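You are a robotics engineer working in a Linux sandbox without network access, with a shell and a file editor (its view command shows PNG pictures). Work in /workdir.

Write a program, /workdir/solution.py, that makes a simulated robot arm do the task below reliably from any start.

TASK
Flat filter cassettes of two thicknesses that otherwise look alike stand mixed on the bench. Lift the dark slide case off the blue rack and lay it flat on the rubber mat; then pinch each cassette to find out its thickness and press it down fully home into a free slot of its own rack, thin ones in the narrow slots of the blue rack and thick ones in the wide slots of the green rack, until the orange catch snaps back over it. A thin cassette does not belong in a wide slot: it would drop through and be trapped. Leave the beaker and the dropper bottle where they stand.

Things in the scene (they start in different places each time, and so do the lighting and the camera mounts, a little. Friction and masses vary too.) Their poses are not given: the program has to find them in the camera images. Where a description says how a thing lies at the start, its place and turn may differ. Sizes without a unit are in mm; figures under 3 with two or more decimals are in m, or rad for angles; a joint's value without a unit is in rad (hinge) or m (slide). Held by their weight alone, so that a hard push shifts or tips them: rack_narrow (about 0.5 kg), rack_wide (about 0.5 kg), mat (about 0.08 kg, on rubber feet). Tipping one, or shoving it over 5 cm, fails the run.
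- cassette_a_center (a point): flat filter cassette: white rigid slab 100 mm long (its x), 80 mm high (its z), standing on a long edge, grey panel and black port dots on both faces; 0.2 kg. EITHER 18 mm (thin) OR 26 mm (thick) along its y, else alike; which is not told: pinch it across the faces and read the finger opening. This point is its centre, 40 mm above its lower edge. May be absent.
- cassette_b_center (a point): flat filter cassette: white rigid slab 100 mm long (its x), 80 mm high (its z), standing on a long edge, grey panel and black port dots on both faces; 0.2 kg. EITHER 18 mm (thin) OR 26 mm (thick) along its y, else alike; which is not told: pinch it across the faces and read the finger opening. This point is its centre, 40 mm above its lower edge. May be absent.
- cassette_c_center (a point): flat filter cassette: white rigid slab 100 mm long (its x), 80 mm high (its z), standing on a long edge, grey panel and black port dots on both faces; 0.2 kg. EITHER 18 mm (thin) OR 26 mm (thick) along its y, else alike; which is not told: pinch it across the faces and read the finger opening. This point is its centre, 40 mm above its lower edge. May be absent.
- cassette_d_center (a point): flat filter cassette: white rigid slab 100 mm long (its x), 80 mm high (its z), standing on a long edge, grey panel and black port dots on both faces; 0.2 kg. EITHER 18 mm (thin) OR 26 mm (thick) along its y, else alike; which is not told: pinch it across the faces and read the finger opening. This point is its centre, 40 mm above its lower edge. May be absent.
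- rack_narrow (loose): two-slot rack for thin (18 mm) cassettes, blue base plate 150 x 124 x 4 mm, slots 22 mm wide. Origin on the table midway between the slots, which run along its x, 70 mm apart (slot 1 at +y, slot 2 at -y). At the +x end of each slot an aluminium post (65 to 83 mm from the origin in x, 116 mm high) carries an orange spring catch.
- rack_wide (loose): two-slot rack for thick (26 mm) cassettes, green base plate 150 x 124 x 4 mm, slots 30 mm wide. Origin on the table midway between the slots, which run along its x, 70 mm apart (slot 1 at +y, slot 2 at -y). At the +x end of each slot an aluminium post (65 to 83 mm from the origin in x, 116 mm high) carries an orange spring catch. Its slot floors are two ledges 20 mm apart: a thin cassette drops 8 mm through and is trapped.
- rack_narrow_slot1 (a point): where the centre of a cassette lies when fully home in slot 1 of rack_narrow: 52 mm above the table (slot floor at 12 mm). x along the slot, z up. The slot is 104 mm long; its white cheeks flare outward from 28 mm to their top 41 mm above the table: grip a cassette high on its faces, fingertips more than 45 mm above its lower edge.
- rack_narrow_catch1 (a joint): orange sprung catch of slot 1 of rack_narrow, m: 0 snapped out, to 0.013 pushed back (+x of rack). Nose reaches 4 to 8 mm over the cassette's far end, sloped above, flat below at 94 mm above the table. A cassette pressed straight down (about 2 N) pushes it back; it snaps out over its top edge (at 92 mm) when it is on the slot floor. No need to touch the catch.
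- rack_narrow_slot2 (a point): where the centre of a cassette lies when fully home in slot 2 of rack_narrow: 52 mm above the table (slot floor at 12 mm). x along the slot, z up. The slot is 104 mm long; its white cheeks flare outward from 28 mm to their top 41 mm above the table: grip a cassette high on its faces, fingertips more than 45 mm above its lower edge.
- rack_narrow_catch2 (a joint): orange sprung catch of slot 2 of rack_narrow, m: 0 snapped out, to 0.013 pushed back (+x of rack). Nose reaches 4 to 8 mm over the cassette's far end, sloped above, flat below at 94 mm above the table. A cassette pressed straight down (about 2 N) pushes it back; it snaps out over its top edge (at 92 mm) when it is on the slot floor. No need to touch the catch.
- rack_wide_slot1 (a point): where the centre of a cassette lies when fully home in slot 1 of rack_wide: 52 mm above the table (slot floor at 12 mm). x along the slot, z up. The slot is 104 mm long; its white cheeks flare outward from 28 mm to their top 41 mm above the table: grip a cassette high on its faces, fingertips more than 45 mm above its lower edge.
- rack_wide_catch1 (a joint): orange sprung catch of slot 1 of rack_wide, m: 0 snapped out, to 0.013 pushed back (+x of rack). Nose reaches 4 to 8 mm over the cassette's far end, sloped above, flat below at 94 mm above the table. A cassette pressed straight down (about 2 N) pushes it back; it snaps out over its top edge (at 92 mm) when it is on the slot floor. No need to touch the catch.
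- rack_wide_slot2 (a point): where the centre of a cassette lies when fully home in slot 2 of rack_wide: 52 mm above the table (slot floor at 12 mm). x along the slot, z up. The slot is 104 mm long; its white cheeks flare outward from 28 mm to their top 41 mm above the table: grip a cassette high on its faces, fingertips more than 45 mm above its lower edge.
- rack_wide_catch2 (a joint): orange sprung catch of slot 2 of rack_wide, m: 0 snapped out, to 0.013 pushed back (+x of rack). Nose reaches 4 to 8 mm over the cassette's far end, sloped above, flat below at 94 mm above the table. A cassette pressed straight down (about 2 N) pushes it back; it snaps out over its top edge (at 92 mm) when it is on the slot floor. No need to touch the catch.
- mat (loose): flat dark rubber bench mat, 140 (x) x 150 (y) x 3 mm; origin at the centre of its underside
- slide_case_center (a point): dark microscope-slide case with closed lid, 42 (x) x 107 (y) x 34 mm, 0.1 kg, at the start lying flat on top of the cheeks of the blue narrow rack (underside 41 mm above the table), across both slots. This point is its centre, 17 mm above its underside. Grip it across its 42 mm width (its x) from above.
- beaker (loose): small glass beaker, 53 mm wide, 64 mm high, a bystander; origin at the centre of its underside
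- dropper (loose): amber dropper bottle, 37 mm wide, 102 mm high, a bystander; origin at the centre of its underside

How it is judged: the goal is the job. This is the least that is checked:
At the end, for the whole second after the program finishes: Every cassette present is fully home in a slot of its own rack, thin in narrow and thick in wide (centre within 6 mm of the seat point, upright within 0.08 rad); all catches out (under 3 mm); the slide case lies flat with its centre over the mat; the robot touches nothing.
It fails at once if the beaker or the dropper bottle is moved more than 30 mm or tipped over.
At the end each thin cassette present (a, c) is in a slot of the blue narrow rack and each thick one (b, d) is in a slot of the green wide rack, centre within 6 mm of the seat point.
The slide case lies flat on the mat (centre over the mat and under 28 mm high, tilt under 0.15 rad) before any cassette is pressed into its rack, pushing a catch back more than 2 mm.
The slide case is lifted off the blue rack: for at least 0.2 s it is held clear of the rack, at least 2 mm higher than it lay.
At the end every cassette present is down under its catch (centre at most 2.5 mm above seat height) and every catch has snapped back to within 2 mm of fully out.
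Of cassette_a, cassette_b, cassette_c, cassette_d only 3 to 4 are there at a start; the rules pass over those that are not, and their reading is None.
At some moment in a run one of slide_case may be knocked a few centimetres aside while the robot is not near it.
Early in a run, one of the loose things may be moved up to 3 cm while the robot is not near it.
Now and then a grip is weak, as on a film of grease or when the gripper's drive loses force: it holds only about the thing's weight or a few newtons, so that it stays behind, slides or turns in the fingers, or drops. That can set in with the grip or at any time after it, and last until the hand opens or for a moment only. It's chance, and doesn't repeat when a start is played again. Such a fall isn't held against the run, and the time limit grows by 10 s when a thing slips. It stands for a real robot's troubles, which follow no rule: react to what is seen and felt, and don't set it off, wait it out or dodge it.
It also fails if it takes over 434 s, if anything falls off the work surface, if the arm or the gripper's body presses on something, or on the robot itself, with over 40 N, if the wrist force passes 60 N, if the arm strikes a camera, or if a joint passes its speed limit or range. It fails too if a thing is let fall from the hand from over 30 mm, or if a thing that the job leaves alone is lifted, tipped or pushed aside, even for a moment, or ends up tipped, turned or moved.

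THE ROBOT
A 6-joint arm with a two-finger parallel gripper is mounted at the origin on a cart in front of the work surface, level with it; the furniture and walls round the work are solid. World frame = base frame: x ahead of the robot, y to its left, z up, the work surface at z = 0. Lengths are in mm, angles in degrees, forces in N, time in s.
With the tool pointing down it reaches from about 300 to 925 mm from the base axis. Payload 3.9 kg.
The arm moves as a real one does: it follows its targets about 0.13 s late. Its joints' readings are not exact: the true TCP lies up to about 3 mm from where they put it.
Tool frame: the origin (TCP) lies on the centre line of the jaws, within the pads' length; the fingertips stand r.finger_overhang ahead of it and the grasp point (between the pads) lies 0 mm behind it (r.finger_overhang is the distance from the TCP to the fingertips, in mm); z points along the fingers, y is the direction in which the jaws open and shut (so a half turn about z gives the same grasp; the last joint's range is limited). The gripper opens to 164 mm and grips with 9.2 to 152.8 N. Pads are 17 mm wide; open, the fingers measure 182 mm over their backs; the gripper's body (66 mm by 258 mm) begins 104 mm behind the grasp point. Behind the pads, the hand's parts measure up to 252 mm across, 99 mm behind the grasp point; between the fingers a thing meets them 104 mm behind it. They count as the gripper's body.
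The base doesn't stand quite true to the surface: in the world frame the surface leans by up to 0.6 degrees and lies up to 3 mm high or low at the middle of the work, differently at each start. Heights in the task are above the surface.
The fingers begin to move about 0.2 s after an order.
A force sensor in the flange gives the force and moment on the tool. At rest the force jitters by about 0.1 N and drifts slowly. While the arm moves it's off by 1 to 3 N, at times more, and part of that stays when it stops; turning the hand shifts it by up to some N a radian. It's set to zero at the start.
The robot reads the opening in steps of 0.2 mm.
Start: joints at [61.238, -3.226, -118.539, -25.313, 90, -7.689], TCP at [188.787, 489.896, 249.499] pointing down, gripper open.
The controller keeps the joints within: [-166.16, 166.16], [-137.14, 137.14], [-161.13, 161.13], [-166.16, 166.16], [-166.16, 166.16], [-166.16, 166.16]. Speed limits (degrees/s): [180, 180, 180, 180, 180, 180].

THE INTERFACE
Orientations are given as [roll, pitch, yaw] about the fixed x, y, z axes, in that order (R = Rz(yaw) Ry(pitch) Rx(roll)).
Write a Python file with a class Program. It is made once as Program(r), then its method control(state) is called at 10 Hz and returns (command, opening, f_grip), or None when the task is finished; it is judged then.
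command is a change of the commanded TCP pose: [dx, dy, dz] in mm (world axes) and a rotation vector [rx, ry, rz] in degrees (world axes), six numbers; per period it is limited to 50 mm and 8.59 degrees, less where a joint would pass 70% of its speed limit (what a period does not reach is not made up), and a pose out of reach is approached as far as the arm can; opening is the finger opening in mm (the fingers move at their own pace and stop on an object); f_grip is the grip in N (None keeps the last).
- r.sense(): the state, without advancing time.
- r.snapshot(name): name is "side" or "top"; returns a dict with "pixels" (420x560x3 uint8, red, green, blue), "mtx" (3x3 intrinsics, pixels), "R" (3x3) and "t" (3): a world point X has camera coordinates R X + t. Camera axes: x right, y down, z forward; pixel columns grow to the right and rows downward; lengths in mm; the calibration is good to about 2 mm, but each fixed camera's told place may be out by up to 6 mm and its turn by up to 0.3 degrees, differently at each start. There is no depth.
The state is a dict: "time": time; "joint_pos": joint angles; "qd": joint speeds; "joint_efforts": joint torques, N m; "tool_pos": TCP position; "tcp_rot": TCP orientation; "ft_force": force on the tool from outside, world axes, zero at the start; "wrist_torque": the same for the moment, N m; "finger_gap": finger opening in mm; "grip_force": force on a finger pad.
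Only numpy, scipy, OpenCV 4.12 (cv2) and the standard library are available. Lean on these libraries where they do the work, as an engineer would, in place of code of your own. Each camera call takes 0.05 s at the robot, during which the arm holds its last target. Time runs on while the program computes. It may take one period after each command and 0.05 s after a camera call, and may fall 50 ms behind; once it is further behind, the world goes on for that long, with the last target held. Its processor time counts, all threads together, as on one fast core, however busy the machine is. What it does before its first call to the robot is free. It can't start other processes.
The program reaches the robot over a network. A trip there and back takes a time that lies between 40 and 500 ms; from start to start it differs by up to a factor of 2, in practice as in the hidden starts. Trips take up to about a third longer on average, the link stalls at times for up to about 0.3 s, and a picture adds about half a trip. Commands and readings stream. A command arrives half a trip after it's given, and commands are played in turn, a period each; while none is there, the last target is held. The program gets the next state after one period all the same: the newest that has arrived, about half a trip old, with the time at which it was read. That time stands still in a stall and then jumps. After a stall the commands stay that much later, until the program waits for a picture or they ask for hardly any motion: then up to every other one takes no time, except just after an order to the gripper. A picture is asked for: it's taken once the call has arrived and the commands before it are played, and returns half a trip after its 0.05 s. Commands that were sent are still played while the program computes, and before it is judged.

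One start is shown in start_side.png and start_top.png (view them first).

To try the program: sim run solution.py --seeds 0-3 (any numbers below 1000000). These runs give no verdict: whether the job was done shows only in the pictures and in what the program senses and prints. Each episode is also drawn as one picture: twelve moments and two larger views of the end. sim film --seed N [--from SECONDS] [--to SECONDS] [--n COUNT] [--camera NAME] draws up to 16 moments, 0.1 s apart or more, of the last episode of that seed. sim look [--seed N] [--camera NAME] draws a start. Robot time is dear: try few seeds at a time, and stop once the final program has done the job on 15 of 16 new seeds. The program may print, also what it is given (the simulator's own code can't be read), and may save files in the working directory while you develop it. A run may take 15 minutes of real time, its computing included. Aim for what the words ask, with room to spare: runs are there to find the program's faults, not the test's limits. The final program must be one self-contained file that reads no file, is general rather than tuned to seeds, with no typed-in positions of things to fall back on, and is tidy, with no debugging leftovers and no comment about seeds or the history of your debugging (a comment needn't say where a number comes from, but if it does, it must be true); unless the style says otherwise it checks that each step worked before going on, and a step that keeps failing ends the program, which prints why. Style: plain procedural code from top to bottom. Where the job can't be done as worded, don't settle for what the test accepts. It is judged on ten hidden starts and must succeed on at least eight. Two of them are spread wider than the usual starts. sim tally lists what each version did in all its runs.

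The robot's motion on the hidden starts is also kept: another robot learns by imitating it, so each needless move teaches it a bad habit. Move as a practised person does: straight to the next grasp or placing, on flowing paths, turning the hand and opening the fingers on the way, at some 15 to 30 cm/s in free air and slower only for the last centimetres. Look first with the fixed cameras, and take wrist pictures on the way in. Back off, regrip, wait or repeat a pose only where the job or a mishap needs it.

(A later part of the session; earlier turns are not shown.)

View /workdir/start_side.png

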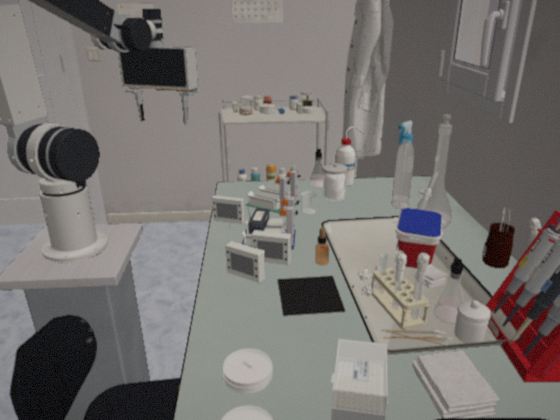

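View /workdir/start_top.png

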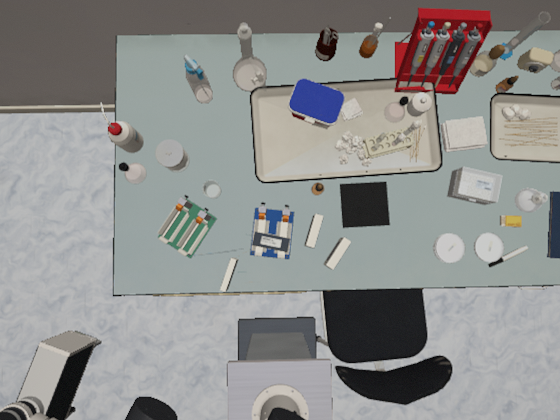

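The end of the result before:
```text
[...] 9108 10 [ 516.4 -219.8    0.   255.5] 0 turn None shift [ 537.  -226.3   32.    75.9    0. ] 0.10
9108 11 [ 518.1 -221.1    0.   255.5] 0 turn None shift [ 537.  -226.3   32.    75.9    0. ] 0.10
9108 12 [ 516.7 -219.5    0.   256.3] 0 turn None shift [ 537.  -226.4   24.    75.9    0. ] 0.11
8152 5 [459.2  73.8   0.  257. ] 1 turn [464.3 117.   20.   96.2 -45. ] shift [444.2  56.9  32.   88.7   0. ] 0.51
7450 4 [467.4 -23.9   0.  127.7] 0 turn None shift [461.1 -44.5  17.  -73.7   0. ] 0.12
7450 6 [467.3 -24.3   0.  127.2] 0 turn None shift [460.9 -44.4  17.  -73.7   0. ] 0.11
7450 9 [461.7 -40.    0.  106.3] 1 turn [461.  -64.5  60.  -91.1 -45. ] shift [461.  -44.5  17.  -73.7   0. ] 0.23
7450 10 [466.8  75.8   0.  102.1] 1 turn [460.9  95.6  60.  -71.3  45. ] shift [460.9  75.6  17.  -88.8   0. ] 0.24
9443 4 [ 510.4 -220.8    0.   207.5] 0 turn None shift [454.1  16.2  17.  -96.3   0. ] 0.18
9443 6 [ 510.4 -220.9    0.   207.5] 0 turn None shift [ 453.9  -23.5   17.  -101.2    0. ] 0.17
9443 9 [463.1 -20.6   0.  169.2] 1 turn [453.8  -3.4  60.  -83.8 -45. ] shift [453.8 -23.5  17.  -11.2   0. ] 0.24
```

```bash
cd /workdir && sed -n 1,540p solution.py
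```

```bash
cd /workdir && sed -n '541,$p' solution.py
```

```text
"""Clear the slide case off the blue rack, then sort the filter cassettes into their racks.

Things are found in the top camera by colour and then located by matching a drawn box model
to the picture. The hand is located the same way, which tells the camera's error.
Pictures are taken while the fingers close or open, when the arm stands still anyway.

A thing's pose is [x, y, z, yaw] of the middle of its underside, as the camera sees it; it is
gripped across its y. The tool's pose is [x, y, z, yaw, tilt], tilt being a turn about the
direction in which the jaws close. Units: mm, degrees, N, s.
"""
from types import SimpleNamespace

import cv2
import numpy as np
from scipy.optimize import linprog
from scipy.spatial.transform import Rotation

cv2.setNumThreads(1)

PERIOD = 0.1
FREE_SPEED, LANDING_SPEED, CONTACT_SPEED, CREEP_SPEED = 260.0, 110.0, 45.0, 10.0
TURN_SPEED, ACCELERATION = 70.0, 650.0
WRIST_RANGE, TILTED_WRIST_RANGE = 155.0, 120.0
INNER_REACH = 350.0
HEADROOM, ELBOW_ROOM = 18.0, 15.0           # kept above and beside things when passing them
CLUTTER_HEIGHT = 115.0                      # assumed of all that is seen but not recognised

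CELL = 4.0
MAP_ORIGIN = np.array([200.0, -700.0])
MAP_POINTS = np.dstack([*(np.mgrid[:190, :350] * CELL + MAP_ORIGIN[:, None, None]), np.zeros((190, 350))])

THIN, THICK = 18, 26
RACK_HUE = {THIN: 108, THICK: 75}
SLOT_Y = (35.0, -35.0)
TOP_LINE_X = np.arange(-62.0, 58.0, 0.5)
SLOT_FLOOR, CHEEK_TOP, MAT_TOP = 12.0, 41.0, 3.0
CASE_LENGTH, CASE_WIDTH, CASE_HEIGHT = 107.0, 42.0, 34.0
CASSETTE_HOLD, CASE_HOLD = 62.0, 27.0       # TCP height above the held thing's underside
GRIP = 14.0                                 # a thing slides in this grip before a press gets too hard
ENTRY_LEAN, RIGHTING_LEAN = 4.0, 45.0
TRIES, MISHAP_LIMIT = 3, 12


class Failure(Exception):
    """A step that cannot be completed."""


# ---------------------------------------------------------------- geometry

def wrap(angle, period=360.0):
    return (angle + period / 2) % period - period / 2


def place(pose, points):
    """Points of a thing's own frame in the world."""
    c, s = np.cos(np.radians(pose[3])), np.sin(np.radians(pose[3]))
    return np.asarray(points, float) @ np.array([[c, s, 0], [-s, c, 0], [0, 0, 1]]) + pose[:3]


def local(pose, points):
    """World points in a thing's own frame."""
    return place([0, 0, 0, -pose[3]], np.asarray(points, float) - pose[:3])


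def facing(a, b):
    """1 if two poses point more or less the same way, else -1."""
    return 1 if abs(wrap(a[3] - b[3])) < 90 else -1


def distance(a, b):
    return np.hypot(a[0] - b[0], a[1] - b[1])


def project(cam, points):
    pixels = (points @ cam["R"].T + cam["t"]) @ cam["mtx"].T
    return pixels[..., :2] / pixels[..., 2:]


def unproject(cam, pixels, height):
    pixels = np.asarray(pixels, float)
    rays = np.concatenate([pixels, np.ones_like(pixels[..., :1])], -1)
    rays = rays @ np.linalg.inv(cam["mtx"]).T @ cam["R"]
    eye = -cam["R"].T @ cam["t"]
    return eye + rays * (height - eye[2]) / rays[..., 2:]


def sample(image, cam, points):
    """An image's values at world points."""
    pixels = np.round(project(cam, points)).astype(int).clip(0, np.array(image.shape[1::-1]) - 1)
    return image[pixels[..., 1], pixels[..., 0]]


# ---------------------------------------------------------------- box models
# A model is a list of (paint, quadrilateral), lowest parts first. Faces of one paint share a colour.

def block(paint, x, y, z, x_top=None, y_top=None):
    corners = []
    for xs, ys, height in ((x, y, z[0]), (x_top or x, y_top or y, z[1])):
        (x0, x1), (y0, y1) = sorted(xs), sorted(ys)
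        corners += [(x0, y0, height), (x1, y0, height), (x1, y1, height), (x0, y1, height)]
    faces = [[4, 5, 6, 7], [0, 1, 5, 4], [1, 2, 6, 5], [2, 3, 7, 6], [3, 0, 4, 7]]
    return [(f"{paint}{i}", np.array(corners, float)[face]) for i, face in enumerate(faces)]


def drum(paint, radius, z):
    angles = np.radians(np.arange(0, 361, 22.5))
    low, top = (np.c_[radius * np.cos(angles), radius * np.sin(angles), [h] * 17] for h in z)
    sides = [(paint, np.array([low[i], low[i + 1], top[i + 1], top[i]])) for i in range(16)]
    return sides + [(paint + " top", top[[0, i, i + 1, i + 2]]) for i in range(1, 15, 2)]


def rack_model(thickness):
    half = thickness / 2 + 2
    sides = [(y, d) for y in SLOT_Y for d in (-1, 1)]
    model = block("plate", (-65, 85), (-62, 62), (0, 4))
    for y, d in sides:
        model += block("wall", (-52, 52), (y + d * (10 if thickness == THICK else 0), y + d * half), (4, 12))
    for y, d in sides:
        model += block("wall", (-48, 48), (y + d * half, y + d * (half + 4)), (4, 28))
        model += block("wall", (d * 52, d * 56), (y - half, y + half), (4, 28))
    for y, d in sides:
        model += block(f"cheek{d}", (-48, 48), (y + d * half, y + d * (half + 4.4)), (28, 41),
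                       y_top=(y + d * (half + 7.5), y + d * (half + 12)))
        model += block(f"end{d}", (d * 52, d * 56.4), (y - half, y + half), (28, 41), x_top=(d * 58, d * 62.5))
    for y in SLOT_Y:
        model += block("knob", (90.5, 94), (y - 5, y + 5), (100, 110))
        model += block("post", (64, 82.5), (y - 10.6, y + 10.6), (4, 116))
        model += block("catch", (44.5, 61.5), (y - 7.2, y + 7.2), (94, 117), x_top=(55, 61.5))
    return model


def cassette_model(thickness):
    half = thickness / 2
    model = block("body", (-50, 50), (-half, half), (0, 80))
    return model + block("panel", (-34, 34), (-half, half), (16, 66))[1::2]


def hand_model():
    x, z = (-32.2, 32.2), (113, 240)
    return (block("body", x, (-129, 129), z) + block("panel", x, (-121.3, 121.3), z)[2::2]
            + [block("rim", x, (d * 121.3, d * 129), z)[0] for d in (-1, 1)])


def box_model(size):
    return block("box", (-size[0] / 2, size[0] / 2), (-size[1] / 2, size[1] / 2), (0, size[2]))


RACK = {thickness: rack_model(thickness) for thickness in (THIN, THICK)}
CASSETTE = {thickness: cassette_model(thickness) for thickness in (THIN, THICK)}
FLAT_CASSETTE = box_model((80, 100, 22)) + block("panel", (-25, 25), (-34, 34), (0, 22))[:1]
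MAT = box_model((140, 150, MAT_TOP))
HAND = hand_model()
WRIST_CAP = drum("cap", 29, (322, 355))
HAND_BULK = block("hand", (-38, 38), (-134, 134), (99, 243)) + block("hand", (-15, 15), (-50, 50), (-11, 99))
WRIST_BULK = drum("wrist", 40, (238, 360))
ARM_BULK = block("arm", (-230, -22), (-42, 42), (235, 355)) + block("arm", (-650, -175), (-140, 55), (215, 400))


def corners_of(model):
    return np.array([quad for _, quad in model])


def silhouette(cam, model, pose):
    mask = np.zeros(cam["pixels"].shape[:2], np.uint8)
    for quad in project(cam, place(pose, corners_of(model))):
        cv2.fillConvexPoly(mask, np.round(quad).astype(np.int32), 1)
    return mask > 0


def grown(mask, pixels):
    return cv2.dilate(np.uint8(mask), np.ones((2 * pixels + 1, 2 * pixels + 1))) > 0


def hidden_share(cam, hidden, model, pose):
    outline = silhouette(cam, model, pose)
    return hidden[outline].mean() if outline.any() else 1.0


def paint_shares(cam, model, pose, origin, size):
    """For each pixel of a window, the share of the background and of every paint."""
    fine = 4
    quads = project(cam, place(pose, corners_of(model)))
    a, b = quads[:, 2] - quads[:, 0], quads[:, 3] - quads[:, 1]
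    quads = np.round(((quads - origin + 0.5) * fine - 0.5) * 16).astype(np.int32)
    canvas = np.zeros((size[1] * fine, size[0] * fine), np.uint8)
    labels = {None: 0}
    for i in np.flatnonzero(a[:, 0] * b[:, 1] < a[:, 1] * b[:, 0]):
        cv2.fillConvexPoly(canvas, quads[i], labels.setdefault(model[i][0], len(labels)), shift=4)
    pixel = np.arange(size[1] * fine)[:, None] // fine * size[0] + np.arange(size[0] * fine) // fine
    counts = np.bincount((pixel * len(labels) + canvas).ravel(), minlength=size[0] * size[1] * len(labels))
    shares = counts.reshape(size[1], size[0], -1).astype(np.float32) / fine ** 2
    return cv2.GaussianBlur(shares, (5, 5), 0.56).reshape(size[1], size[0], -1)


def fit(cam, model, pose, hidden, rounds=6, turn=True):
    """Shift and turn a model until its drawing matches the picture; the colours are fitted too.

    Returns the pose and how well the drawing agrees there, from 0 to 1.
    """
    pose = np.array(pose, float)
    corners = place(pose, corners_of(model)).reshape(-1, 3)
    pixels = project(cam, corners)
    origin = np.maximum(pixels.min(0).astype(int) - 6, 0)
    end = np.minimum(pixels.max(0).astype(int) + 8, cam["pixels"].shape[1::-1])
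    if np.any(end - origin < 10):
        return pose, 0.0
    window = np.s_[origin[1]:end[1], origin[0]:end[0]]
    image = cam["pixels"][window].astype(np.float32)
    grid = np.dstack(np.mgrid[window][::-1])
    points = unproject(cam, grid, corners[:, 2].mean())
    swing = np.cross([0, 0, np.radians(turn * 1.0)], points - pose[:3])
    flow = np.stack([project(cam, points + move) - grid for move in ([1, 0, 0], [0, 1, 0], swing)], -1)
    trust = np.ones(image.shape[:2], np.float32)
    for i in range(rounds):
        shares = paint_shares(cam, model, pose, origin, end - origin)
        used = grown(shares[..., 0] < 0.7, 2) & ~hidden[window]
        if used.sum() < 50:
            return pose, 0.0
        weighted = shares[used] * trust[used, None]
        colours = np.linalg.solve(weighted.T @ shares[used] + 0.05 * np.eye(shares.shape[2]),
                                  weighted.T @ image[used] + 0.05 * image.mean())
        drawing = shares @ colours.astype(np.float32)
        error = image - drawing
        trust = 1 / (1 + (error ** 2).mean(2) / (30 if i < rounds / 2 else 12) ** 2)
        slope = np.stack([np.gradient(drawing, axis=axis)[used] for axis in (1, 0)], -1)
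        weight = np.sqrt(trust[used])[:, None]
        jacobian = (slope @ flow[used] * weight[..., None]).reshape(-1, 3)
        step = np.linalg.solve(jacobian.T @ jacobian + np.eye(3), jacobian.T @ (error[used] * weight).ravel())
        pose[[0, 1, 3]] -= 0.9 * step
    return pose, trust[used].mean()


# ---------------------------------------------------------------- finding things

def thing(pose, size, model=None, upright=True):
    """A cassette or the slide case. One that is not upright is righted by turns about its y."""
    return SimpleNamespace(pose=pose, size=size, model=model or box_model(size), upright=upright, in_view=True)


def upright_case(pose):
    return thing(pose, (CASE_LENGTH, CASE_WIDTH, CASE_HEIGHT))


def morph(mask, operation, size):
    return cv2.morphologyEx(np.uint8(mask), operation, np.ones((size, size))) > 0


def rectangle(cam, contour, height):
    """Centre, direction of the long side, length, width and fullness of an outline at a height."""
    outline = unproject(cam, contour[:, 0], height)[:, :2].astype(np.float32)
    centre, (length, width), angle = cv2.minAreaRect(outline)
    if width > length:
        length, width, angle = width, length, angle + 90
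    return np.array(centre), angle, length, width, cv2.contourArea(outline) / max(length * width, 1)


def outlines(mask, holes=False):
    contours, tree = cv2.findContours(np.uint8(mask), cv2.RETR_CCOMP, cv2.CHAIN_APPROX_SIMPLE)
    return [c for i, c in enumerate(contours) if (tree[0, i, 3] >= 0) == holes and cv2.contourArea(c) > 50]


def in_reach(point):
    return 300 < np.hypot(*point[:2]) < 850 and point[0] > 300


def find_rack(cam, hsv, thickness):
    """A rough pose from two orange catches with the rack's colour between their slots."""
    _, _, stats, centres = cv2.connectedComponentsWithStats(cv2.inRange(hsv, (4, 110, 90), (20, 255, 255)))
    areas = stats[:, cv2.CC_STAT_AREA]
    catches = [p for p in unproject(cam, centres[(areas > 10) & (areas < 90)], 105) if in_reach(p)]
    coloured = (np.abs(hsv[..., 0].astype(int) - RACK_HUE[thickness]) < 14) & (hsv[..., 1] > 60)
    plate = [(x, y, 4) for x in range(-60, 86, 4) for y in range(-60, 61, 4)]
    best, best_share = None, 0.1
    for a in catches:
        for b in catches:
            if abs(distance(a, b) - 70) < 6:
                yaw = np.degrees(np.arctan2(b[0] - a[0], a[1] - b[1]))
                pose = np.r_[place(np.r_[(a + b) / 2, yaw], (-53, 0, -105)), yaw]
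                share = sample(coloured, cam, place(pose, plate)).mean()
                if share > best_share:
                    best, best_share = pose, share
    return best


def find_mat(cam, dark):
    for contour in outlines(morph(dark, cv2.MORPH_OPEN, 5)):
        centre, angle, length, width, fullness = rectangle(cam, contour, MAT_TOP)
        if in_reach(centre) and 135 < length < 162 and 125 < width < 153 and fullness > 0.75:
            return np.r_[centre, 0, wrap(angle, 90)]
    return None


def find_case(cam, dark, hidden, rack):
    """The case shows as a pale label within a dark lid."""
    for contour in outlines(dark, holes=True):
        centre, angle, length, width, fullness = rectangle(cam, contour, CHEEK_TOP + CASE_HEIGHT)
        if in_reach(centre) and 50 < length < 75 and 22 < width < 40 and fullness > 0.7:
            x, y, _ = local(rack, np.r_[centre, 0])
            base = CHEEK_TOP if abs(x) < 66 and abs(y) < 62 else MAT_TOP
            case = upright_case(np.r_[rectangle(cam, contour, base + CASE_HEIGHT)[0], base, angle])
            if hidden_share(cam, hidden, case.model, case.pose) < 0.1:
                return case
    return None


def find_tumbled_case(cam, slate, hidden):
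    """On its side or its lid the case shows as a plain slate-grey bar."""
    for contour in outlines(morph(slate, cv2.MORPH_OPEN, 5)):
        centre, angle, length, width, fullness = rectangle(cam, contour, 25)
        if in_reach(centre) and 94 < length < 122 and 20 < width < 56 and fullness > 0.7:
            sizes = [(CASE_HEIGHT, CASE_LENGTH, CASE_WIDTH), (CASE_WIDTH, CASE_LENGTH, CASE_HEIGHT)]
            fits = [(*fit(cam, box_model(size), np.r_[centre, 0, angle + 90], hidden), size) for size in sizes]
            pose, _, size = max(fits, key=lambda result: result[1])
            return thing(pose, size, upright=False)
    return None


def find_standing(cam, white, hidden):
    """Cassettes on edge show as white bars."""
    found = []
    for contour in outlines(white):
        centre, angle, length, width, fullness = rectangle(cam, contour, 80)
        if in_reach(centre) and 90 < length < 122 and 12 < width < 48 and fullness > 0.6:
            fits = [(*fit(cam, CASSETTE[t], np.r_[centre, 0, angle], hidden, 4), t) for t in (THIN, THICK)]
            pose, agreement, thickness = max(fits, key=lambda result: result[1])
            if agreement > 0.6 and hidden_share(cam, hidden, CASSETTE[thickness], pose) < 0.1:
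                found.append(thing(pose, (100, thickness, 80), CASSETTE[thickness]))
    return found


def find_flat(cam, masks, hidden):
    """Cassettes that have fallen over show as grey panels in white frames."""
    found = []
    for mask in masks:
        for contour in outlines(morph(mask, cv2.MORPH_CLOSE, 3), holes=True):
            centre, angle, length, width, fullness = rectangle(cam, contour, 22)
            new = all(distance(centre, other.pose) > 35 for other in found)
            if new and in_reach(centre) and 62 < length < 78 and 44 < width < 58 and fullness > 0.8:
                pose, _ = fit(cam, FLAT_CASSETTE, np.r_[centre, 0, angle + 90], hidden)
                found.append(thing(pose, (80, 100, 22), FLAT_CASSETTE, upright=False))
    return found


def arm_frame(tool):
    """The TCP with the heading of the forearm, which runs 70 mm beside the base axis."""
    heading = np.arctan2(tool[1], tool[0]) - np.arcsin(70 / np.hypot(tool[0], tool[1]))
    return np.r_[tool[:3], np.degrees(heading)]


def hidden_by_robot(cam, tool):
    return (silhouette(cam, HAND_BULK, tool) | silhouette(cam, WRIST_BULK, tool)
            | silhouette(cam, ARM_BULK, arm_frame(tool)))


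def camera_error(scene, point):
    """Where the camera sees a point minus where the arm has it: smooth through the hand's sightings."""
    if not scene.sightings:
        return np.zeros(2)
    places, errors, noise = (np.array(column) for column in zip(*scene.sightings))
    places = np.vstack([places, point[:2]])
    squares = ((places[:, None] - places) ** 2).sum(2)
    kernel = 6.0 ** 2 + 2.5 ** 2 * np.exp(-squares / (2 * 400.0 ** 2))
    return kernel[-1, :-1] @ np.linalg.solve(kernel[:-1, :-1] + np.diag(noise ** 2), errors)


def sight_hand(scene, cam, tool, lag):
    """Record how far from its reported place the camera sees the hand; returns the pose seen."""
    guess = np.r_[tool[:2] + camera_error(scene, tool), tool[2:4]]
    arm = silhouette(cam, ARM_BULK, arm_frame(guess))
    cap, agreement = fit(cam, WRIST_CAP, guess, arm, 8, turn=False)
    if agreement < 0.4 or distance(cap, tool) > 20:
        return guess
    arm = silhouette(cam, ARM_BULK, arm_frame(cap)) | silhouette(cam, WRIST_BULK, cap)
    body, _ = fit(cam, HAND, cap, arm, 4, turn=False)
    seen = (body + cap) / 2 if distance(body, cap) < 4 else cap
    scene.sightings.append((tool[:2], seen[:2] - tool[:2], 0.7 + 0.8 * lag))
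    return seen


def slot_pose(rack, y):
    return np.r_[place(rack, (0, y, SLOT_FLOOR)), rack[3]]


def top_line(rack, y):
    """Points a half millimetre apart along a seated cassette's top, from before it up onto the catch."""
    return place(rack, np.c_[TOP_LINE_X, np.full_like(TOP_LINE_X, y), 93 + 2 * np.maximum(0, TOP_LINE_X - 45)])


def seating(cam, rack, y):
    """How a cassette sits in a slot, by where its white top begins and where the orange catch does."""
    pixels = project(cam, top_line(rack, y)).astype(np.float32)[None]
    red, _, blue = cv2.remap(cam["pixels"], pixels, None, cv2.INTER_LINEAR)[0].astype(float).T
    darker = red < 0.88 * np.median(red[np.abs(TOP_LINE_X) < 25])
    near_end = TOP_LINE_X[darker & (TOP_LINE_X < -20)].max(initial=TOP_LINE_X[0])
    nose = TOP_LINE_X[(red > 1.65 * blue) & (TOP_LINE_X > 35)].min(initial=TOP_LINE_X[-1])
    if near_end > -43.5:
        return "near end up"
    if near_end < -57:
        return "far end up"
    return "home" if nose < 48 else "proud"


def level_from_side(cam, rack, y):
    """Whether a cassette's white top is where it should be at the near end too, going by the catches."""
    image = cam["pixels"].astype(np.float32)
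    orange = cv2.GaussianBlur(image[..., 0] - image[..., 2], (0, 0), 1.5)

    def values(picture, points, shifts):
        pixels = np.float32(project(cam, place(rack, points)) + shifts[:, None])
        return cv2.remap(picture, pixels, None, cv2.INTER_LINEAR)

    shifts = np.mgrid[-8:8.1:0.5, -8:8.1:0.5].reshape(2, -1).T
    shift = shifts[values(orange, [(55, slot, 103) for slot in SLOT_Y], shifts).sum(1).argmax()]
    shifts = shift + np.mgrid[0:1, -1.5:1.6:0.5].reshape(2, -1).T
    near, far = (values(image[..., 0], [(x + step, y, 92) for step in range(0, 16, 3)], shifts).mean(1).max()
                 for x in (-42, 20))
    print("DBG level", near / far)
    return near > 0.88 * far


def seated(scene):
    return [(CASSETTE[thickness], slot_pose(rack, y))
            for thickness, rack in scene.racks.items() for y in scene.slots[thickness]]


def things(scene, without=None):
    """Model and pose of all that is known to be on the bench."""
    known = [(RACK[thickness], pose) for thickness, pose in scene.racks.items()] + seated(scene)
    known += [(item.model, item.pose) for item in scene.cassettes + [scene.case] if item and item is not without]
    return known + [(MAT, scene.mat)]


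def cover(cam, items):
    mask = np.zeros(cam["pixels"].shape[:2], bool)
    for model, pose in items:
        mask |= silhouette(cam, model, pose)
    return mask


def first_look(arm, scene):
    """Learn the lighting, the extent of the bench and roughly where the racks and the mat are."""
    cam = arm.robot.snapshot("top")
    ahead = np.array([(x, y, 0) for x in range(400, 700, 10) for y in range(-400, 400, 10)])
    scene.bench_colour = np.median(sample(cam["pixels"], cam, ahead), 0).astype(np.float32)
    patches = outlines(morph(sample(bare_bench(scene, cam), cam, MAP_POINTS), cv2.MORPH_OPEN, 9))
    hull = cv2.convexHull(max(patches, key=cv2.contourArea))
    scene.bench = morph(cv2.fillConvexPoly(np.uint8(scene.clutter), hull, 1), cv2.MORPH_ERODE, 7)
    hsv = cv2.cvtColor(cam["pixels"], cv2.COLOR_RGB2HSV)
    scene.racks = {thickness: find_rack(cam, hsv, thickness) for thickness in RACK}
    scene.mat = find_mat(cam, hsv[..., 2] < 0.72 * scene.bench_colour[0])
    if scene.mat is None or any(rack is None for rack in scene.racks.values()):
        raise Failure("cannot find the two racks and the mat")
    scene.mat_blue = np.median(cam["pixels"][..., 2][silhouette(cam, MAT, scene.mat)])
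    update(scene, cam, hidden_by_robot(cam, arm.target))


def bare_bench(scene, cam):
    ratio = cam["pixels"] / scene.bench_colour
    return (np.abs(ratio[..., 0] - 1) < 0.1) & (np.abs(ratio[..., 2] - ratio[..., 0]) < 0.06)


def update_rack(scene, cam, hsv, hidden, thickness):
    """Follow a rack, and judge the cassettes pressed into it since it was last seen."""
    model, known = RACK[thickness], scene.racks[thickness]
    rough = find_rack(cam, hsv, thickness)
    guesses = [known]
    if rough is not None and 4 < distance(rough, known) < 80 and abs(wrap(rough[3] - known[3])) < 45:
        guesses.append(rough)
    lying_on = seated(scene) + ([(scene.case.model, scene.case.pose)] if scene.case else [])
    fits = [fit(cam, model, guess, hidden | cover(cam, lying_on))
            for guess in guesses if hidden_share(cam, hidden, model, guess) < 0.4]
    pose, agreement = max(fits, key=lambda result: result[1], default=(None, 0))
    if agreement > 0.65:
        scene.racks[thickness] = pose
        for y, condition in scene.slots[thickness].items():
            if condition == "pressed" and not sample(hidden, cam, top_line(pose, y)).any():
                scene.slots[thickness][y] = seating(cam, pose, y)


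def update(scene, cam, hidden):
    """Bring the scene up to date with all that a picture shows."""
    scene.cam = cam
    red, _, blue = cv2.split(cam["pixels"].astype(np.float32))
    hsv = cv2.cvtColor(cam["pixels"], cv2.COLOR_RGB2HSV)
    dark = (hsv[..., 2] < 0.72 * scene.bench_colour[0]) & ~hidden
    mat = find_mat(cam, dark)
    scene.mat = scene.mat if mat is None else mat
    case = find_case(cam, dark, hidden, scene.racks[THIN])
    scene.case = case or scene.case
    for thickness in RACK:
        update_rack(scene, cam, hsv, hidden, thickness)

    free = ~hidden & ~cover(cam, [(RACK[t], rack) for t, rack in scene.racks.items()] + seated(scene))
    if case is None:
        slate = dark & free & (blue > scene.mat_blue + 9) & (blue > red)
        scene.case = find_tumbled_case(cam, slate, hidden) or scene.case
    white, pale = ((red > share * scene.bench_colour[0]) & (blue < 1.05 * red) & free for share in (1.17, 1.08))
    flat = find_flat(cam, (white, pale), hidden)
    seen = flat + find_standing(cam, white & ~cover(cam, [(item.model, item.pose) for item in flat]), hidden)
    unseen = [old for old in scene.cassettes if hidden_share(cam, hidden, old.model, old.pose) > 0
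              and all(distance(old.pose, new.pose) > 35 for new in seen)]
    for cassette in unseen:
        cassette.in_view = False
    scene.cassettes = seen + unseen

    other = morph(~bare_bench(scene, cam) & ~grown(cover(cam, things(scene)), 2), cv2.MORPH_OPEN, 4)
    in_view = ~sample(grown(hidden, 4), cam, MAP_POINTS)
    scene.clutter[in_view] = (sample(grown(other, 2), cam, MAP_POINTS) & scene.bench)[in_view]


def look(arm, scene):
    cam = arm.robot.snapshot("top")
    arm.state = arm.robot.sense()
    tool = np.r_[arm.state["tool_pos"], arm.state["tcp_rot"][2]]
    lag = np.linalg.norm(tool[:3] - arm.target[:3])
    update(scene, cam, hidden_by_robot(cam, sight_hand(scene, cam, tool, lag)))


def height_map(scene, without=None):
    """The height of what stands in or close beside each cell of the map."""
    heights = np.float32(scene.clutter * CLUTTER_HEIGHT)
    quads = np.concatenate([place(pose, corners_of(model)) for model, pose in things(scene, without)])
    drawn = np.zeros_like(heights)
    for quad in quads[np.argsort(quads[..., 2].max(1))]:
        cells = np.round((quad[:, :2] - MAP_ORIGIN) / CELL).astype(np.int32)
        cv2.fillConvexPoly(drawn, cells[:, ::-1].copy(), float(quad[:, 2].max()))
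    size = 2 * round(ELBOW_ROOM / CELL) + 1
    return cv2.dilate(np.maximum(heights, drawn), cv2.getStructuringElement(cv2.MORPH_ELLIPSE, (size, size)))


def map_values(grid, points):
    cells = np.round((points[..., :2] - MAP_ORIGIN) / CELL).astype(int).clip(0, np.array(grid.shape) - 1)
    return grid[cells[..., 0], cells[..., 1]]


def hand_fits(heights, pose, tilt, width):
    """Whether the hand has room at a pose, open for a width and leaning towards the pose's x by a tilt.

    It may not lean far towards the base, where the arm would fold into itself.
    """
```

```text
    outward = np.cos(np.radians(pose[3]) - np.arctan2(pose[1], pose[0]))
    if np.sign(tilt) * outward < -0.25:
        return False
    finger = np.mgrid[-8:9:16, -width / 2 - 12:width / 2 + 12:2j, -11:99:15].reshape(3, -1).T
    body = np.mgrid[-33:34:33, -129:129:14j, 100:260:20].reshape(3, -1).T
    points = place(pose, Rotation.from_euler("y", tilt, degrees=True).apply(np.vstack([finger, body])))
    below = map_values(heights, points)
    return bool(np.all((below <= MAT_TOP) | (points[:, 2] > below + 6)))


def case_on_mat(scene):
    pose = scene.case.pose
    return scene.case.upright and pose[2] == MAT_TOP and np.abs(local(scene.mat, pose[:3])[:2]).max() < 60


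# ---------------------------------------------------------------- motion

def orientation(tool):
    return Rotation.from_euler("xyz", [180, tool[4], tool[3]], degrees=True)


def tick(arm, target=None):
    """Command one period's motion and take in the next state."""
    target = arm.target if target is None else np.array(target, float)
    turn = (orientation(target) * orientation(arm.target).inv()).as_rotvec(degrees=True)
    command = np.r_[target[:3] - arm.target[:3], turn]
    arm.target = target
    arm.state = yield command, arm.opening, GRIP


def wait(arm, seconds, until=lambda: False):
    for _ in range(round(seconds / PERIOD)):
        if until():
            break
        yield from tick(arm)


def line(start, end, speed):
    """A path: rows of a tool pose and the speed allowed there."""
    return np.c_[np.linspace(start, end, 30), np.full(30, speed)]


def raised(tool, height):
    return tool + [0, 0, height, 0, 0]


def fingers(opening):
    """Half length, half width and depth below the TCP of the empty fingers."""
    return 12.0, opening / 2 + 12, 11.0


def arch(scene, start, end, load):
    """Up, over and down in one curve, no higher than the load needs to clear what is below it."""
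    u = np.linspace(0, 1, 80)[:, None]
    bezier = np.hstack([(1 - u) ** 3, 3 * u * (1 - u) ** 2, 3 * u ** 2 * (1 - u), u ** 3])
    curve = bezier @ np.array([start, start, end, end])
    radii = np.hypot(curve[:, 0], curve[:, 1])
    bow = max(0.0, min(INNER_REACH + 40, radii[0], radii[-1]) - radii.min())
    curve[:, :2] *= 1 + bow * np.sin(np.pi * u) ** 2 / radii[:, None]

    half_x, half_y, depth = load
    underside = [(x, y, 0) for x in np.linspace(-half_x, half_x, 7) for y in np.linspace(-half_y, half_y, 7)]
    swept = np.array([place(pose, underside) for pose in curve])[..., :2] + camera_error(scene, curve[40])
    needed = map_values(height_map(scene), swept).max(1) + HEADROOM + depth
    rise = min(30.0, 0.25 * distance(start, end))
    leaves_low, lands_low = start[2] < needed.max(), end[2] < needed.max()
    slopes = [[1, -1, 0, 0], [0, 0, -1, 1], [-1, 1, 0, 0], [0, 0, 1, -1]]
    limits = [-rise * leaves_low, -rise * lands_low, 4 * rise, 4 * rise]
    heights = linprog(np.ones(4), np.vstack([-bezier, slopes]), np.r_[-needed, limits],
                      bounds=[(start[2], None), (0, None), (0, None), (end[2], None)]).x
    curve[:, 2] = bezier @ heights
    return np.vstack([line(start, curve[0], FREE_SPEED), np.c_[curve, np.full(80, FREE_SPEED)],
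                      line(curve[-1], end, FREE_SPEED)])


def schedule(path):
    """The tool pose for each period along a path, within the limits of speed and acceleration."""
    poses = path[:, :5] * [1, 1, 1, FREE_SPEED / TURN_SPEED, FREE_SPEED / TURN_SPEED]
    keep = np.r_[True, np.linalg.norm(np.diff(poses, axis=0), axis=1) > 1e-6]
    path, moves = path[keep], np.diff(poses[keep], axis=0)
    if len(moves) < 2:
        return path[-1:, :5]
    moves[:, 3:] *= 0.6
    lengths = np.linalg.norm(moves, axis=1)
    bends = np.linalg.norm(np.diff(moves / lengths[:, None], axis=0), axis=1) / lengths[1:]
    turns = np.linalg.norm(np.diff(path[:, 3:5], axis=0), axis=1) / lengths
    speeds = path[:, 5].copy()
    speeds[1:] = np.minimum(speeds[1:], TURN_SPEED / (turns + 1e-9))
    speeds[1:-1] = np.minimum(speeds[1:-1], np.sqrt(2 * ACCELERATION / (bends + 1e-9)).clip(min=CONTACT_SPEED))
    speeds[[0, -1]] = 0.0
    for i, length in enumerate(lengths):
        speeds[i + 1] = min(speeds[i + 1], np.sqrt(speeds[i] ** 2 + 2 * ACCELERATION * length))
    for i, length in reversed(list(enumerate(lengths))):
        speeds[i] = min(speeds[i], np.sqrt(speeds[i + 1] ** 2 + 2 * ACCELERATION * length))
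    times = np.r_[0, np.cumsum(2 * lengths / (speeds[1:] + speeds[:-1]))]
    moments = np.linspace(0, times[-1], int(np.ceil(times[-1] / PERIOD)) + 1)[1:]
    return np.array([np.interp(moments, times, column) for column in path[:, :5].T]).T


def follow(arm, path):
    for target in schedule(path):
        yield from tick(arm, target)


def tool_pose(arm, scene, pose, hold, wrist_range=WRIST_RANGE):
    """The upright tool pose that holds a thing across its y, by the least turn the wrist allows."""
    position = np.r_[pose[:2] - camera_error(scene, pose), pose[2] + hold]
    heading = arm_frame(position)[3]
    yaws = [yaw for yaw in wrap(pose[3], 180) + np.array([-180, 0, 180]) if abs(yaw - heading) < wrist_range]
    return np.r_[position, min(yaws, key=lambda yaw: abs(yaw - arm.target[3])), 0]


def shows(scene, tool, points):
    """Whether the camera would see some points with the tool at a pose."""
    return not sample(grown(hidden_by_robot(scene.cam, tool), 4), scene.cam, points).any()


def surroundings(pose, radius):
    angles = np.radians(np.arange(0, 360, 20))
    return np.vstack([pose[:3], pose[:3] + np.c_[radius * np.cos(angles), radius * np.sin(angles), 0 * angles]])


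def stand_back(arm, scene, points=None):
    """Rise and draw the hand back until some points are in view, or right off the bench; then look."""
    heading = np.clip(np.arctan2(arm.target[1], arm.target[0]), -0.8, 0.8)
    spot = tool_pose(arm, scene, np.r_[INNER_REACH * np.cos(heading), INNER_REACH * np.sin(heading), 0, 0], 190)
    if points is not None:
        nearer = np.linspace(np.r_[arm.target[:2], 150, arm.target[3], 0], spot, 9)[1:]
        spot = next((tool for tool in nearer if shows(scene, tool, points)), spot)
    yield from follow(arm, arch(scene, arm.target, spot, fingers(arm.opening)))
    yield from wait(arm, 0.2)
    look(arm, scene)


# ---------------------------------------------------------------- handling

def gap(arm):
    return arm.state["finger_gap"]


def reach(arm, scene, grasp, opening):
    """Bring the open fingers down around a thing; returns whether they got there unhindered."""
    above = raised(grasp, 20)
    start, rest = arm.target, arm.state["ft_force"][2]
    path = arch(scene, start, above, fingers(max(opening, arm.opening)))
    for target in schedule(np.vstack([path, line(above, grasp, LANDING_SPEED)])):
        if distance(target, start) > 3 or distance(target, grasp) < 3:
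            arm.opening = opening
        yield from tick(arm, target)
        if arm.state["ft_force"][2] - rest > 12:
            print("the fingers met something on the way down")
            return False
    return True


def close(arm):
    """Wait until the closing fingers have come to rest."""
    still = 0
    for _ in range(25):
        before = arm.state
        yield from tick(arm)
        stopped = abs(gap(arm) - before["finger_gap"]) < 0.5 and (before["grip_force"] > 1 or gap(arm) < 2)
        still = still + arm.state["time"] - before["time"] if stopped else 0
        if still > 0.12:
            return


def open_fingers(arm, width):
    arm.opening = width + 18
    yield from wait(arm, 2.0, lambda: gap(arm) > width + 6)


def pinch(arm, scene=None):
    """Close the fingers, afresh if the grip is weak, and return the opening at which they stop.

    Given the scene, a picture is taken meanwhile.
    """
    for attempt in range(TRIES):
        arm.opening = 0.0
        if scene and attempt == 0:
            yield from wait(arm, 0.2)
            look(arm, scene)
        yield from close(arm)
        width = gap(arm)
        if arm.state["grip_force"] > 0.8 * GRIP or width < 2 or attempt == TRIES - 1:
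            return width
        print("the grip is weak: gripping again")
        yield from open_fingers(arm, width)


def release(arm, scene, width):
    arm.opening = width + 18
    yield from wait(arm, 0.2)
    look(arm, scene)
    yield from open_fingers(arm, width)


def lower(arm, path, goal, width, force, spare):
    """Follow a path that ends above a goal, and creep on down until the held thing pushes back.

    Returns the height above the goal at which it did, or -inf if it has not by `spare` below
    the goal; None if the thing was lost on the way.
    """
    creep = raised(goal, 3)
    targets = schedule(np.vstack([path, line(path[-1, :5], creep, CONTACT_SPEED),
                                  line(creep, raised(goal, -spare), CREEP_SPEED)]))
    readings = []
    for target in np.vstack([targets, np.tile(targets[-1], (8, 1))]):
        yield from tick(arm, target)
        position, push = arm.state["tool_pos"], arm.state["ft_force"][2]
        if gap(arm) < width - 4:
            return None
        if distance(position, goal) < 15 and readings and push - np.median(readings[-12:]) > force:
            return position[2] - goal[2]
        readings.append(push)
    return -np.inf


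def recover_view(arm, scene, origin):
    """After a mishap: look at the place where the hand went down, or over the whole bench."""
    stayed = distance(arm.state["tool_pos"], origin) < 40
    arm.opening = max(arm.opening, 44.0)
    yield from stand_back(arm, scene, surroundings(origin, 75) if stayed else None)


def approach_case(arm, scene):
    """Go as near to the case as leaves it in view, and look again."""
    grasp = tool_pose(arm, scene, scene.case.pose, CASE_HOLD)
    path = arch(scene, arm.target, raised(grasp, 80), fingers(arm.opening))
    around = surroundings(scene.case.pose + [0, 0, CASE_HEIGHT, 0], 60)
    for i in range(100, 40, -3):
        if shows(scene, path[i], around):
            arm.opening = CASE_WIDTH + 28
            yield from follow(arm, path[:i + 1])
            yield from wait(arm, 0.1)
            break
    look(arm, scene)


def move_case(arm, scene):
    """Lay the slide case on the middle of the mat; returns whether that worked."""
    origin = scene.case.pose
    turn, length, width = 0, CASE_LENGTH, CASE_WIDTH
    if origin[2] == MAT_TOP:
        heights, grip = height_map(scene, without=scene.case), origin + [0, 0, CASE_HOLD, 0]
        if not hand_fits(heights, grip, 0, width) and hand_fits(heights, grip + [0, 0, 0, 90], 0, length):
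            turn, length, width = 90, width, length
    grasp = tool_pose(arm, scene, origin + [0, 0, 0, turn], CASE_HOLD)
    if (yield from reach(arm, scene, grasp, width + 28)):
        held = yield from pinch(arm, scene)
        scene.case = None
        if abs(held - width) < 3:
            spot = np.r_[scene.mat[:2], MAT_TOP, scene.mat[3] + 90]
            goal = tool_pose(arm, scene, spot + [0, 0, 0, turn], CASE_HOLD)
            path = arch(scene, arm.target, raised(goal, 14), (length / 2, width / 2 + 9, CASE_HOLD))
            if (yield from lower(arm, path, goal, held, 5.0, 6)) is not None:
                scene.case = upright_case(spot)
                yield from release(arm, scene, held)
                return True
        print("the slide case is not in the fingers")
        yield from open_fingers(arm, max(held, width))
    yield from recover_view(arm, scene, origin)
    return False


def slot_entry(goal, rack):
    """The path down a slot to just above its floor.

    The catch's spring can push a light rack away before the slot holds it. So the cassette comes
    in leaning back from the catch, and is straightened once its lower edge is between the walls.
    """
    def at(lift, lean):
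        back = np.sin(np.radians(lean)) * (lift - 26 + CASSETTE_HOLD)
        return goal + np.r_[place([0, 0, 0, rack[3]], (-back, 0, lift)), 0, -lean * facing(goal, rack)]

    return np.vstack([line(at(100, ENTRY_LEAN), at(34, ENTRY_LEAN), LANDING_SPEED),
                      line(at(34, ENTRY_LEAN), at(20, ENTRY_LEAN), CONTACT_SPEED),
                      line(at(20, ENTRY_LEAN), at(5, 0), CONTACT_SPEED)])


def move_cassette(arm, scene, cassette):
    """Pinch a cassette and press it into a free slot of its rack; returns whether that worked."""
    grasp = tool_pose(arm, scene, cassette.pose, CASSETTE_HOLD)
    if not (yield from reach(arm, scene, grasp, cassette.size[1] + 20)):
        yield from recover_view(arm, scene, cassette.pose)
        return False
    width = yield from pinch(arm, scene)
    scene.cassettes = [other for other in scene.cassettes if distance(other.pose, cassette.pose) > 15]
    thickness = THIN if width < (THIN + THICK) / 2 else THICK
    if abs(width - thickness) > 3:
        print(f"a pinch of {width:.1f} mm is no cassette")
        yield from open_fingers(arm, max(width, THICK))
        yield from recover_view(arm, scene, cassette.pose)
        return False

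    rack, slots = scene.racks[thickness], scene.slots[thickness]
    free = [y for y in SLOT_Y if y not in slots]
    if not free:
        yield from open_fingers(arm, width)
        raise Failure(f"no free slot for a {thickness} mm cassette")
    y = min(free, key=lambda y: distance(slot_pose(rack, y), arm.target))
    goal = tool_pose(arm, scene, slot_pose(rack, y), CASSETTE_HOLD)
    load = (50, thickness / 2 + 9, CASSETTE_HOLD)
    entry = slot_entry(goal, rack)
    path = np.vstack([arch(scene, arm.target, entry[0, :5], load), entry])
    height = yield from lower(arm, path, goal, width, 10.0, 9)
    print("DBG", thickness, height)

    if height is None:
        print("the cassette has left the fingers")
        if distance(arm.state["tool_pos"], goal) < 25:
            slots[y] = "dropped in"
        yield from recover_view(arm, scene, cassette.pose)
        return False
    if height > 25:
        print("the cassette has missed the slot: setting it back")
        slid = arm.state["tool_pos"][2] - arm.target[2]
        path = arch(scene, arm.target, raised(grasp, 30), load)
        yield from lower(arm, path, grasp, width, 5.0, min(slid + 9, 40))
        scene.cassettes.append(cassette)
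        yield from release(arm, scene, width)
        yield from stand_back(arm, scene)
        return False
    slots[y] = "pressed"
    rack[:3] = place(rack, (2, 0, 0))       # pressing tends to shift the rack; a guess until it is seen again
    yield from release(arm, scene, width)
    if abs(height) > 8:
        print("the cassette did not stop firmly at the slot floor: looking at it")
        yield from inspect_doubtful(arm, scene, thickness, y)
    return True


def slots_where(scene, test):
    return [(thickness, y) for thickness, slots in scene.slots.items() for y in slots if test(slots[y])]


def inspect_slots(arm, scene):
    """Uncover the cassettes that were pressed in but not yet seen; returns whether all are judged."""
    pressed = slots_where(scene, lambda condition: condition == "pressed")
    if pressed:
        yield from stand_back(arm, scene, np.vstack([top_line(scene.racks[t], y) for t, y in pressed]))
    if slots_where(scene, lambda condition: condition == "pressed"):
        yield from stand_back(arm, scene)
    return not slots_where(scene, lambda condition: condition == "pressed")


def inspect_doubtful(arm, scene, thickness, y):
    """Judge a cassette from the side too: one with an end on the rack's rim can look home from above."""
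    yield from inspect_slots(arm, scene)
    rack, slots = scene.racks[thickness], scene.slots[thickness]
    rack = rack - np.r_[camera_error(scene, rack), 0, 0]
    if slots.get(y) == "home" and not level_from_side(arm.robot.snapshot("side"), rack, y):
        slots[y] = "near end up"


def press_again(arm, scene, thickness, y):
    """Grip a cassette that is not home, ease a raised end off the rack's rim, and press."""
    slots, slot = scene.slots[thickness], slot_pose(scene.racks[thickness], y)
    print(f"a {thickness} mm cassette is not home ({slots[y]}): pressing again")
    shift = {"near end up": 11, "far end up": -8}.get(slots[y], 0)
    goal = tool_pose(arm, scene, slot, CASSETTE_HOLD)
    grasp = raised(goal, 14)
    if (yield from reach(arm, scene, grasp, thickness + 20)):
        width = yield from pinch(arm, scene)
        slots[y] = "pressed"
        if width < 2:
            del slots[y]
        else:
            eased = raised(grasp, 2) + np.r_[place(slot, (shift, 0, 0)) - slot[:3], 0, 0]
            path = np.vstack([line(grasp, eased, CONTACT_SPEED), line(eased, raised(eased, -6), CONTACT_SPEED)])
            yield from lower(arm, path, goal, width, np.inf, 6)
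        yield from release(arm, scene, thickness)
        yield from inspect_doubtful(arm, scene, thickness, y)
    else:
        yield from stand_back(arm, scene)


# ---------------------------------------------------------------- righting what has fallen

def free_spot(scene, heights, start, size, stands):
    """The nearest pose with bare bench under a thing of a size at which a test of room holds."""
    footprint = np.mgrid[-size[0] / 2:size[0] / 2:7j, -size[1] / 2 - 8:size[1] / 2 + 8:9j, 0:1].reshape(3, -1).T
    bare = morph(scene.bench, cv2.MORPH_ERODE, 7) & (heights == 0)
    spots = [np.r_[point, arm_frame(point)[3] + turn] for point in MAP_POINTS[::5, ::5][bare[::5, ::5]]
             if 420 < np.hypot(*point[:2]) < 700 for turn in range(-105, 106, 15)]
    spots.sort(key=lambda spot: distance(spot, start) + 0.5 * abs(spot[3] - start[3]))
    return next((spot for spot in spots if map_values(bare, place(spot, footprint)).all() and stands(spot)), None)


def transfer(arm, scene, grasp, goal, width):
    """Move a thing between two tool poses, tilting the hand only while it is high above them."""
    over_grasp, over_goal = (np.r_[tool[:2], 170, tool[3], 0] for tool in (grasp, goal))
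    tilted_grasp, tilted_goal = (raised(tool, 160 - tool[2]) for tool in (grasp, goal))
    path = arch(scene, arm.target, over_grasp, fingers(width + 24))
    yield from follow(arm, np.vstack([path, line(over_grasp, tilted_grasp, FREE_SPEED)]))
    arm.opening = width + 24
    yield from follow(arm, np.vstack([line(tilted_grasp, raised(grasp, 25), LANDING_SPEED),
                                      line(raised(grasp, 25), grasp, CONTACT_SPEED)]))
    held = yield from pinch(arm)
    if abs(held - width) < 4:
        path = np.vstack([line(grasp, tilted_grasp, LANDING_SPEED), line(tilted_grasp, over_grasp, FREE_SPEED),
                          arch(scene, over_grasp, over_goal, (60, 60, 45)), line(over_goal, tilted_goal, FREE_SPEED),
                          line(tilted_goal, raised(goal, 15), LANDING_SPEED)])
        yield from lower(arm, path, goal, held, 8.0, 0.5)
    yield from open_fingers(arm, width)
    high = raised(arm.target, max(0, 160 - arm.target[2]))
    yield from follow(arm, np.vstack([line(arm.target, high, FREE_SPEED), line(high, np.r_[high[:4], 0], FREE_SPEED)]))


def leaning_grips(heights, item, pose):
    """The poses from which a fallen thing can be gripped by its ends with the hand leaning."""
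    across, length, height = item.size
    grips = [np.r_[place(pose, (side * abs(across / 2 - 20), 0, max(18.5, height / 2))), pose[3] + turn]
             for side, turn in ((1, 0), (-1, 180))]
    return [grip for grip in grips if hand_fits(heights, grip, RIGHTING_LEAN, length)]


def plan_turn(arm, scene, heights, item):
    """A quarter turn: grip leaning one way, set down leaning the other; the first side ends on top.

    The case may need several turns, so it keeps its direction and gets room for the next.
    """
    across, length, height = item.size
    hold = across / 2 + abs(across / 2 - 20)
    is_case = length == CASE_LENGTH
    for grip in leaning_grips(heights, item, item.pose):
        if is_case and scene.case_turn is not None and abs(wrap(grip[3] - scene.case_turn)) > 90:
            continue
        grasp = tool_pose(arm, scene, grip, 0, TILTED_WRIST_RANGE)
        grasp[4] = lean = RIGHTING_LEAN * facing(grasp, grip)
        for leans in ([-lean, lean], [-lean]) if is_case else ([-lean],):
            spot = free_spot(scene, heights, grasp, (height + 16, length),
                             lambda at: all(hand_fits(heights, at + [0, 0, hold, 0], each, length) for each in leans))
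            if spot is not None:
                if is_case:
                    scene.case_turn = spot[3] + (0 if lean > 0 else 180)
                return grasp, np.r_[spot[:2] - camera_error(scene, spot), hold, spot[3], -lean], length
    return None


def plan_shift(arm, scene, heights, item):
    """Move a fallen thing, as it lies, to where the hand has room to lean."""
    across, length, height = item.size
    hold = max(17.0, height - 10)
    roomy = cv2.dilate(heights, np.ones((5, 5)))
    for turn, span, width in ((0, across, length), (90, length, across)):
        grip = item.pose + [0, 0, hold, turn]
        if hand_fits(heights, grip, 0, width):
            grasp = tool_pose(arm, scene, grip, 0)
            spot = free_spot(scene, heights, grasp, (span, width),
                             lambda at: hand_fits(heights, at + [0, 0, hold, 0], 0, width)
                             and len(leaning_grips(roomy, item, at - [0, 0, 0, turn])) > 0)
            if spot is not None:
                scene.case_turn = None
                return grasp, np.r_[spot[:2] - camera_error(scene, spot), hold, spot[3], 0], width
    return None


def set_upright(arm, scene, item):
    """Bring a fallen thing one step nearer to upright."""
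    print("righting the slide case" if item is scene.case else "righting a cassette")
    scene.case = None if item is scene.case else scene.case
    scene.cassettes = [other for other in scene.cassettes if other is not item]
    heights = height_map(scene)
    plan = plan_turn(arm, scene, heights, item) or plan_shift(arm, scene, heights, item)
    if plan is None:
        raise Failure("no room to right what has fallen")
    yield from transfer(arm, scene, *plan)
    yield from stand_back(arm, scene)


# ---------------------------------------------------------------- the job

def job(robot):
    state = yield
    arm = SimpleNamespace(robot=robot, state=state, opening=state["finger_gap"],
                          target=np.r_[state["tool_pos"], state["tcp_rot"][2], 0])
    scene = SimpleNamespace(sightings=[], clutter=np.zeros(MAP_POINTS.shape[:2], bool), case=None,
                            case_turn=None, cassettes=[], slots={THIN: {}, THICK: {}})
    first_look(arm, scene)
    if scene.case is None:
        raise Failure("cannot find the slide case")
    count = max(3, len(scene.cassettes))
    yield from approach_case(arm, scene)

    mishaps = 0
    while mishaps < MISHAP_LIMIT:
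        worked = False
        unseated = slots_where(scene, lambda condition: condition not in ("pressed", "home"))
        standing = [cassette for cassette in scene.cassettes if cassette.upright]
        if scene.case is None:
            yield from stand_back(arm, scene)
            if scene.case is None:
                raise Failure("the slide case is lost")
        elif not scene.case.upright:
            yield from set_upright(arm, scene, scene.case)
        elif not case_on_mat(scene):
            worked = yield from move_case(arm, scene)
        elif unseated:
            yield from press_again(arm, scene, *unseated[0])
        elif standing:
            nearest = min(standing, key=lambda item: (not item.in_view, distance(item.pose, arm.target)))
            worked = yield from move_cassette(arm, scene, nearest)
        elif scene.cassettes:
            yield from set_upright(arm, scene, scene.cassettes[0])
        elif slots_where(scene, lambda condition: condition == "pressed"):
            worked = yield from inspect_slots(arm, scene)
        elif len(seated(scene)) < count:
            yield from stand_back(arm, scene)
            if not scene.cassettes:
                raise Failure("a cassette is lost")
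        else:
            if arm.target[2] < 130:
                yield from follow(arm, line(arm.target, raised(arm.target, 130 - arm.target[2]), FREE_SPEED))
            print(f"done: the slide case is on the mat and {count} cassettes are home")
            return
        mishaps += not worked
    raise Failure("too many steps went wrong")


class Program:
    def __init__(self, r):
        self.steps = job(r)
        next(self.steps)

    def control(self, state):
        try:
            return self.steps.send(state)
        except StopIteration:
            return None
        except Failure as failure:
            print("stopped:", failure)
            return None
```

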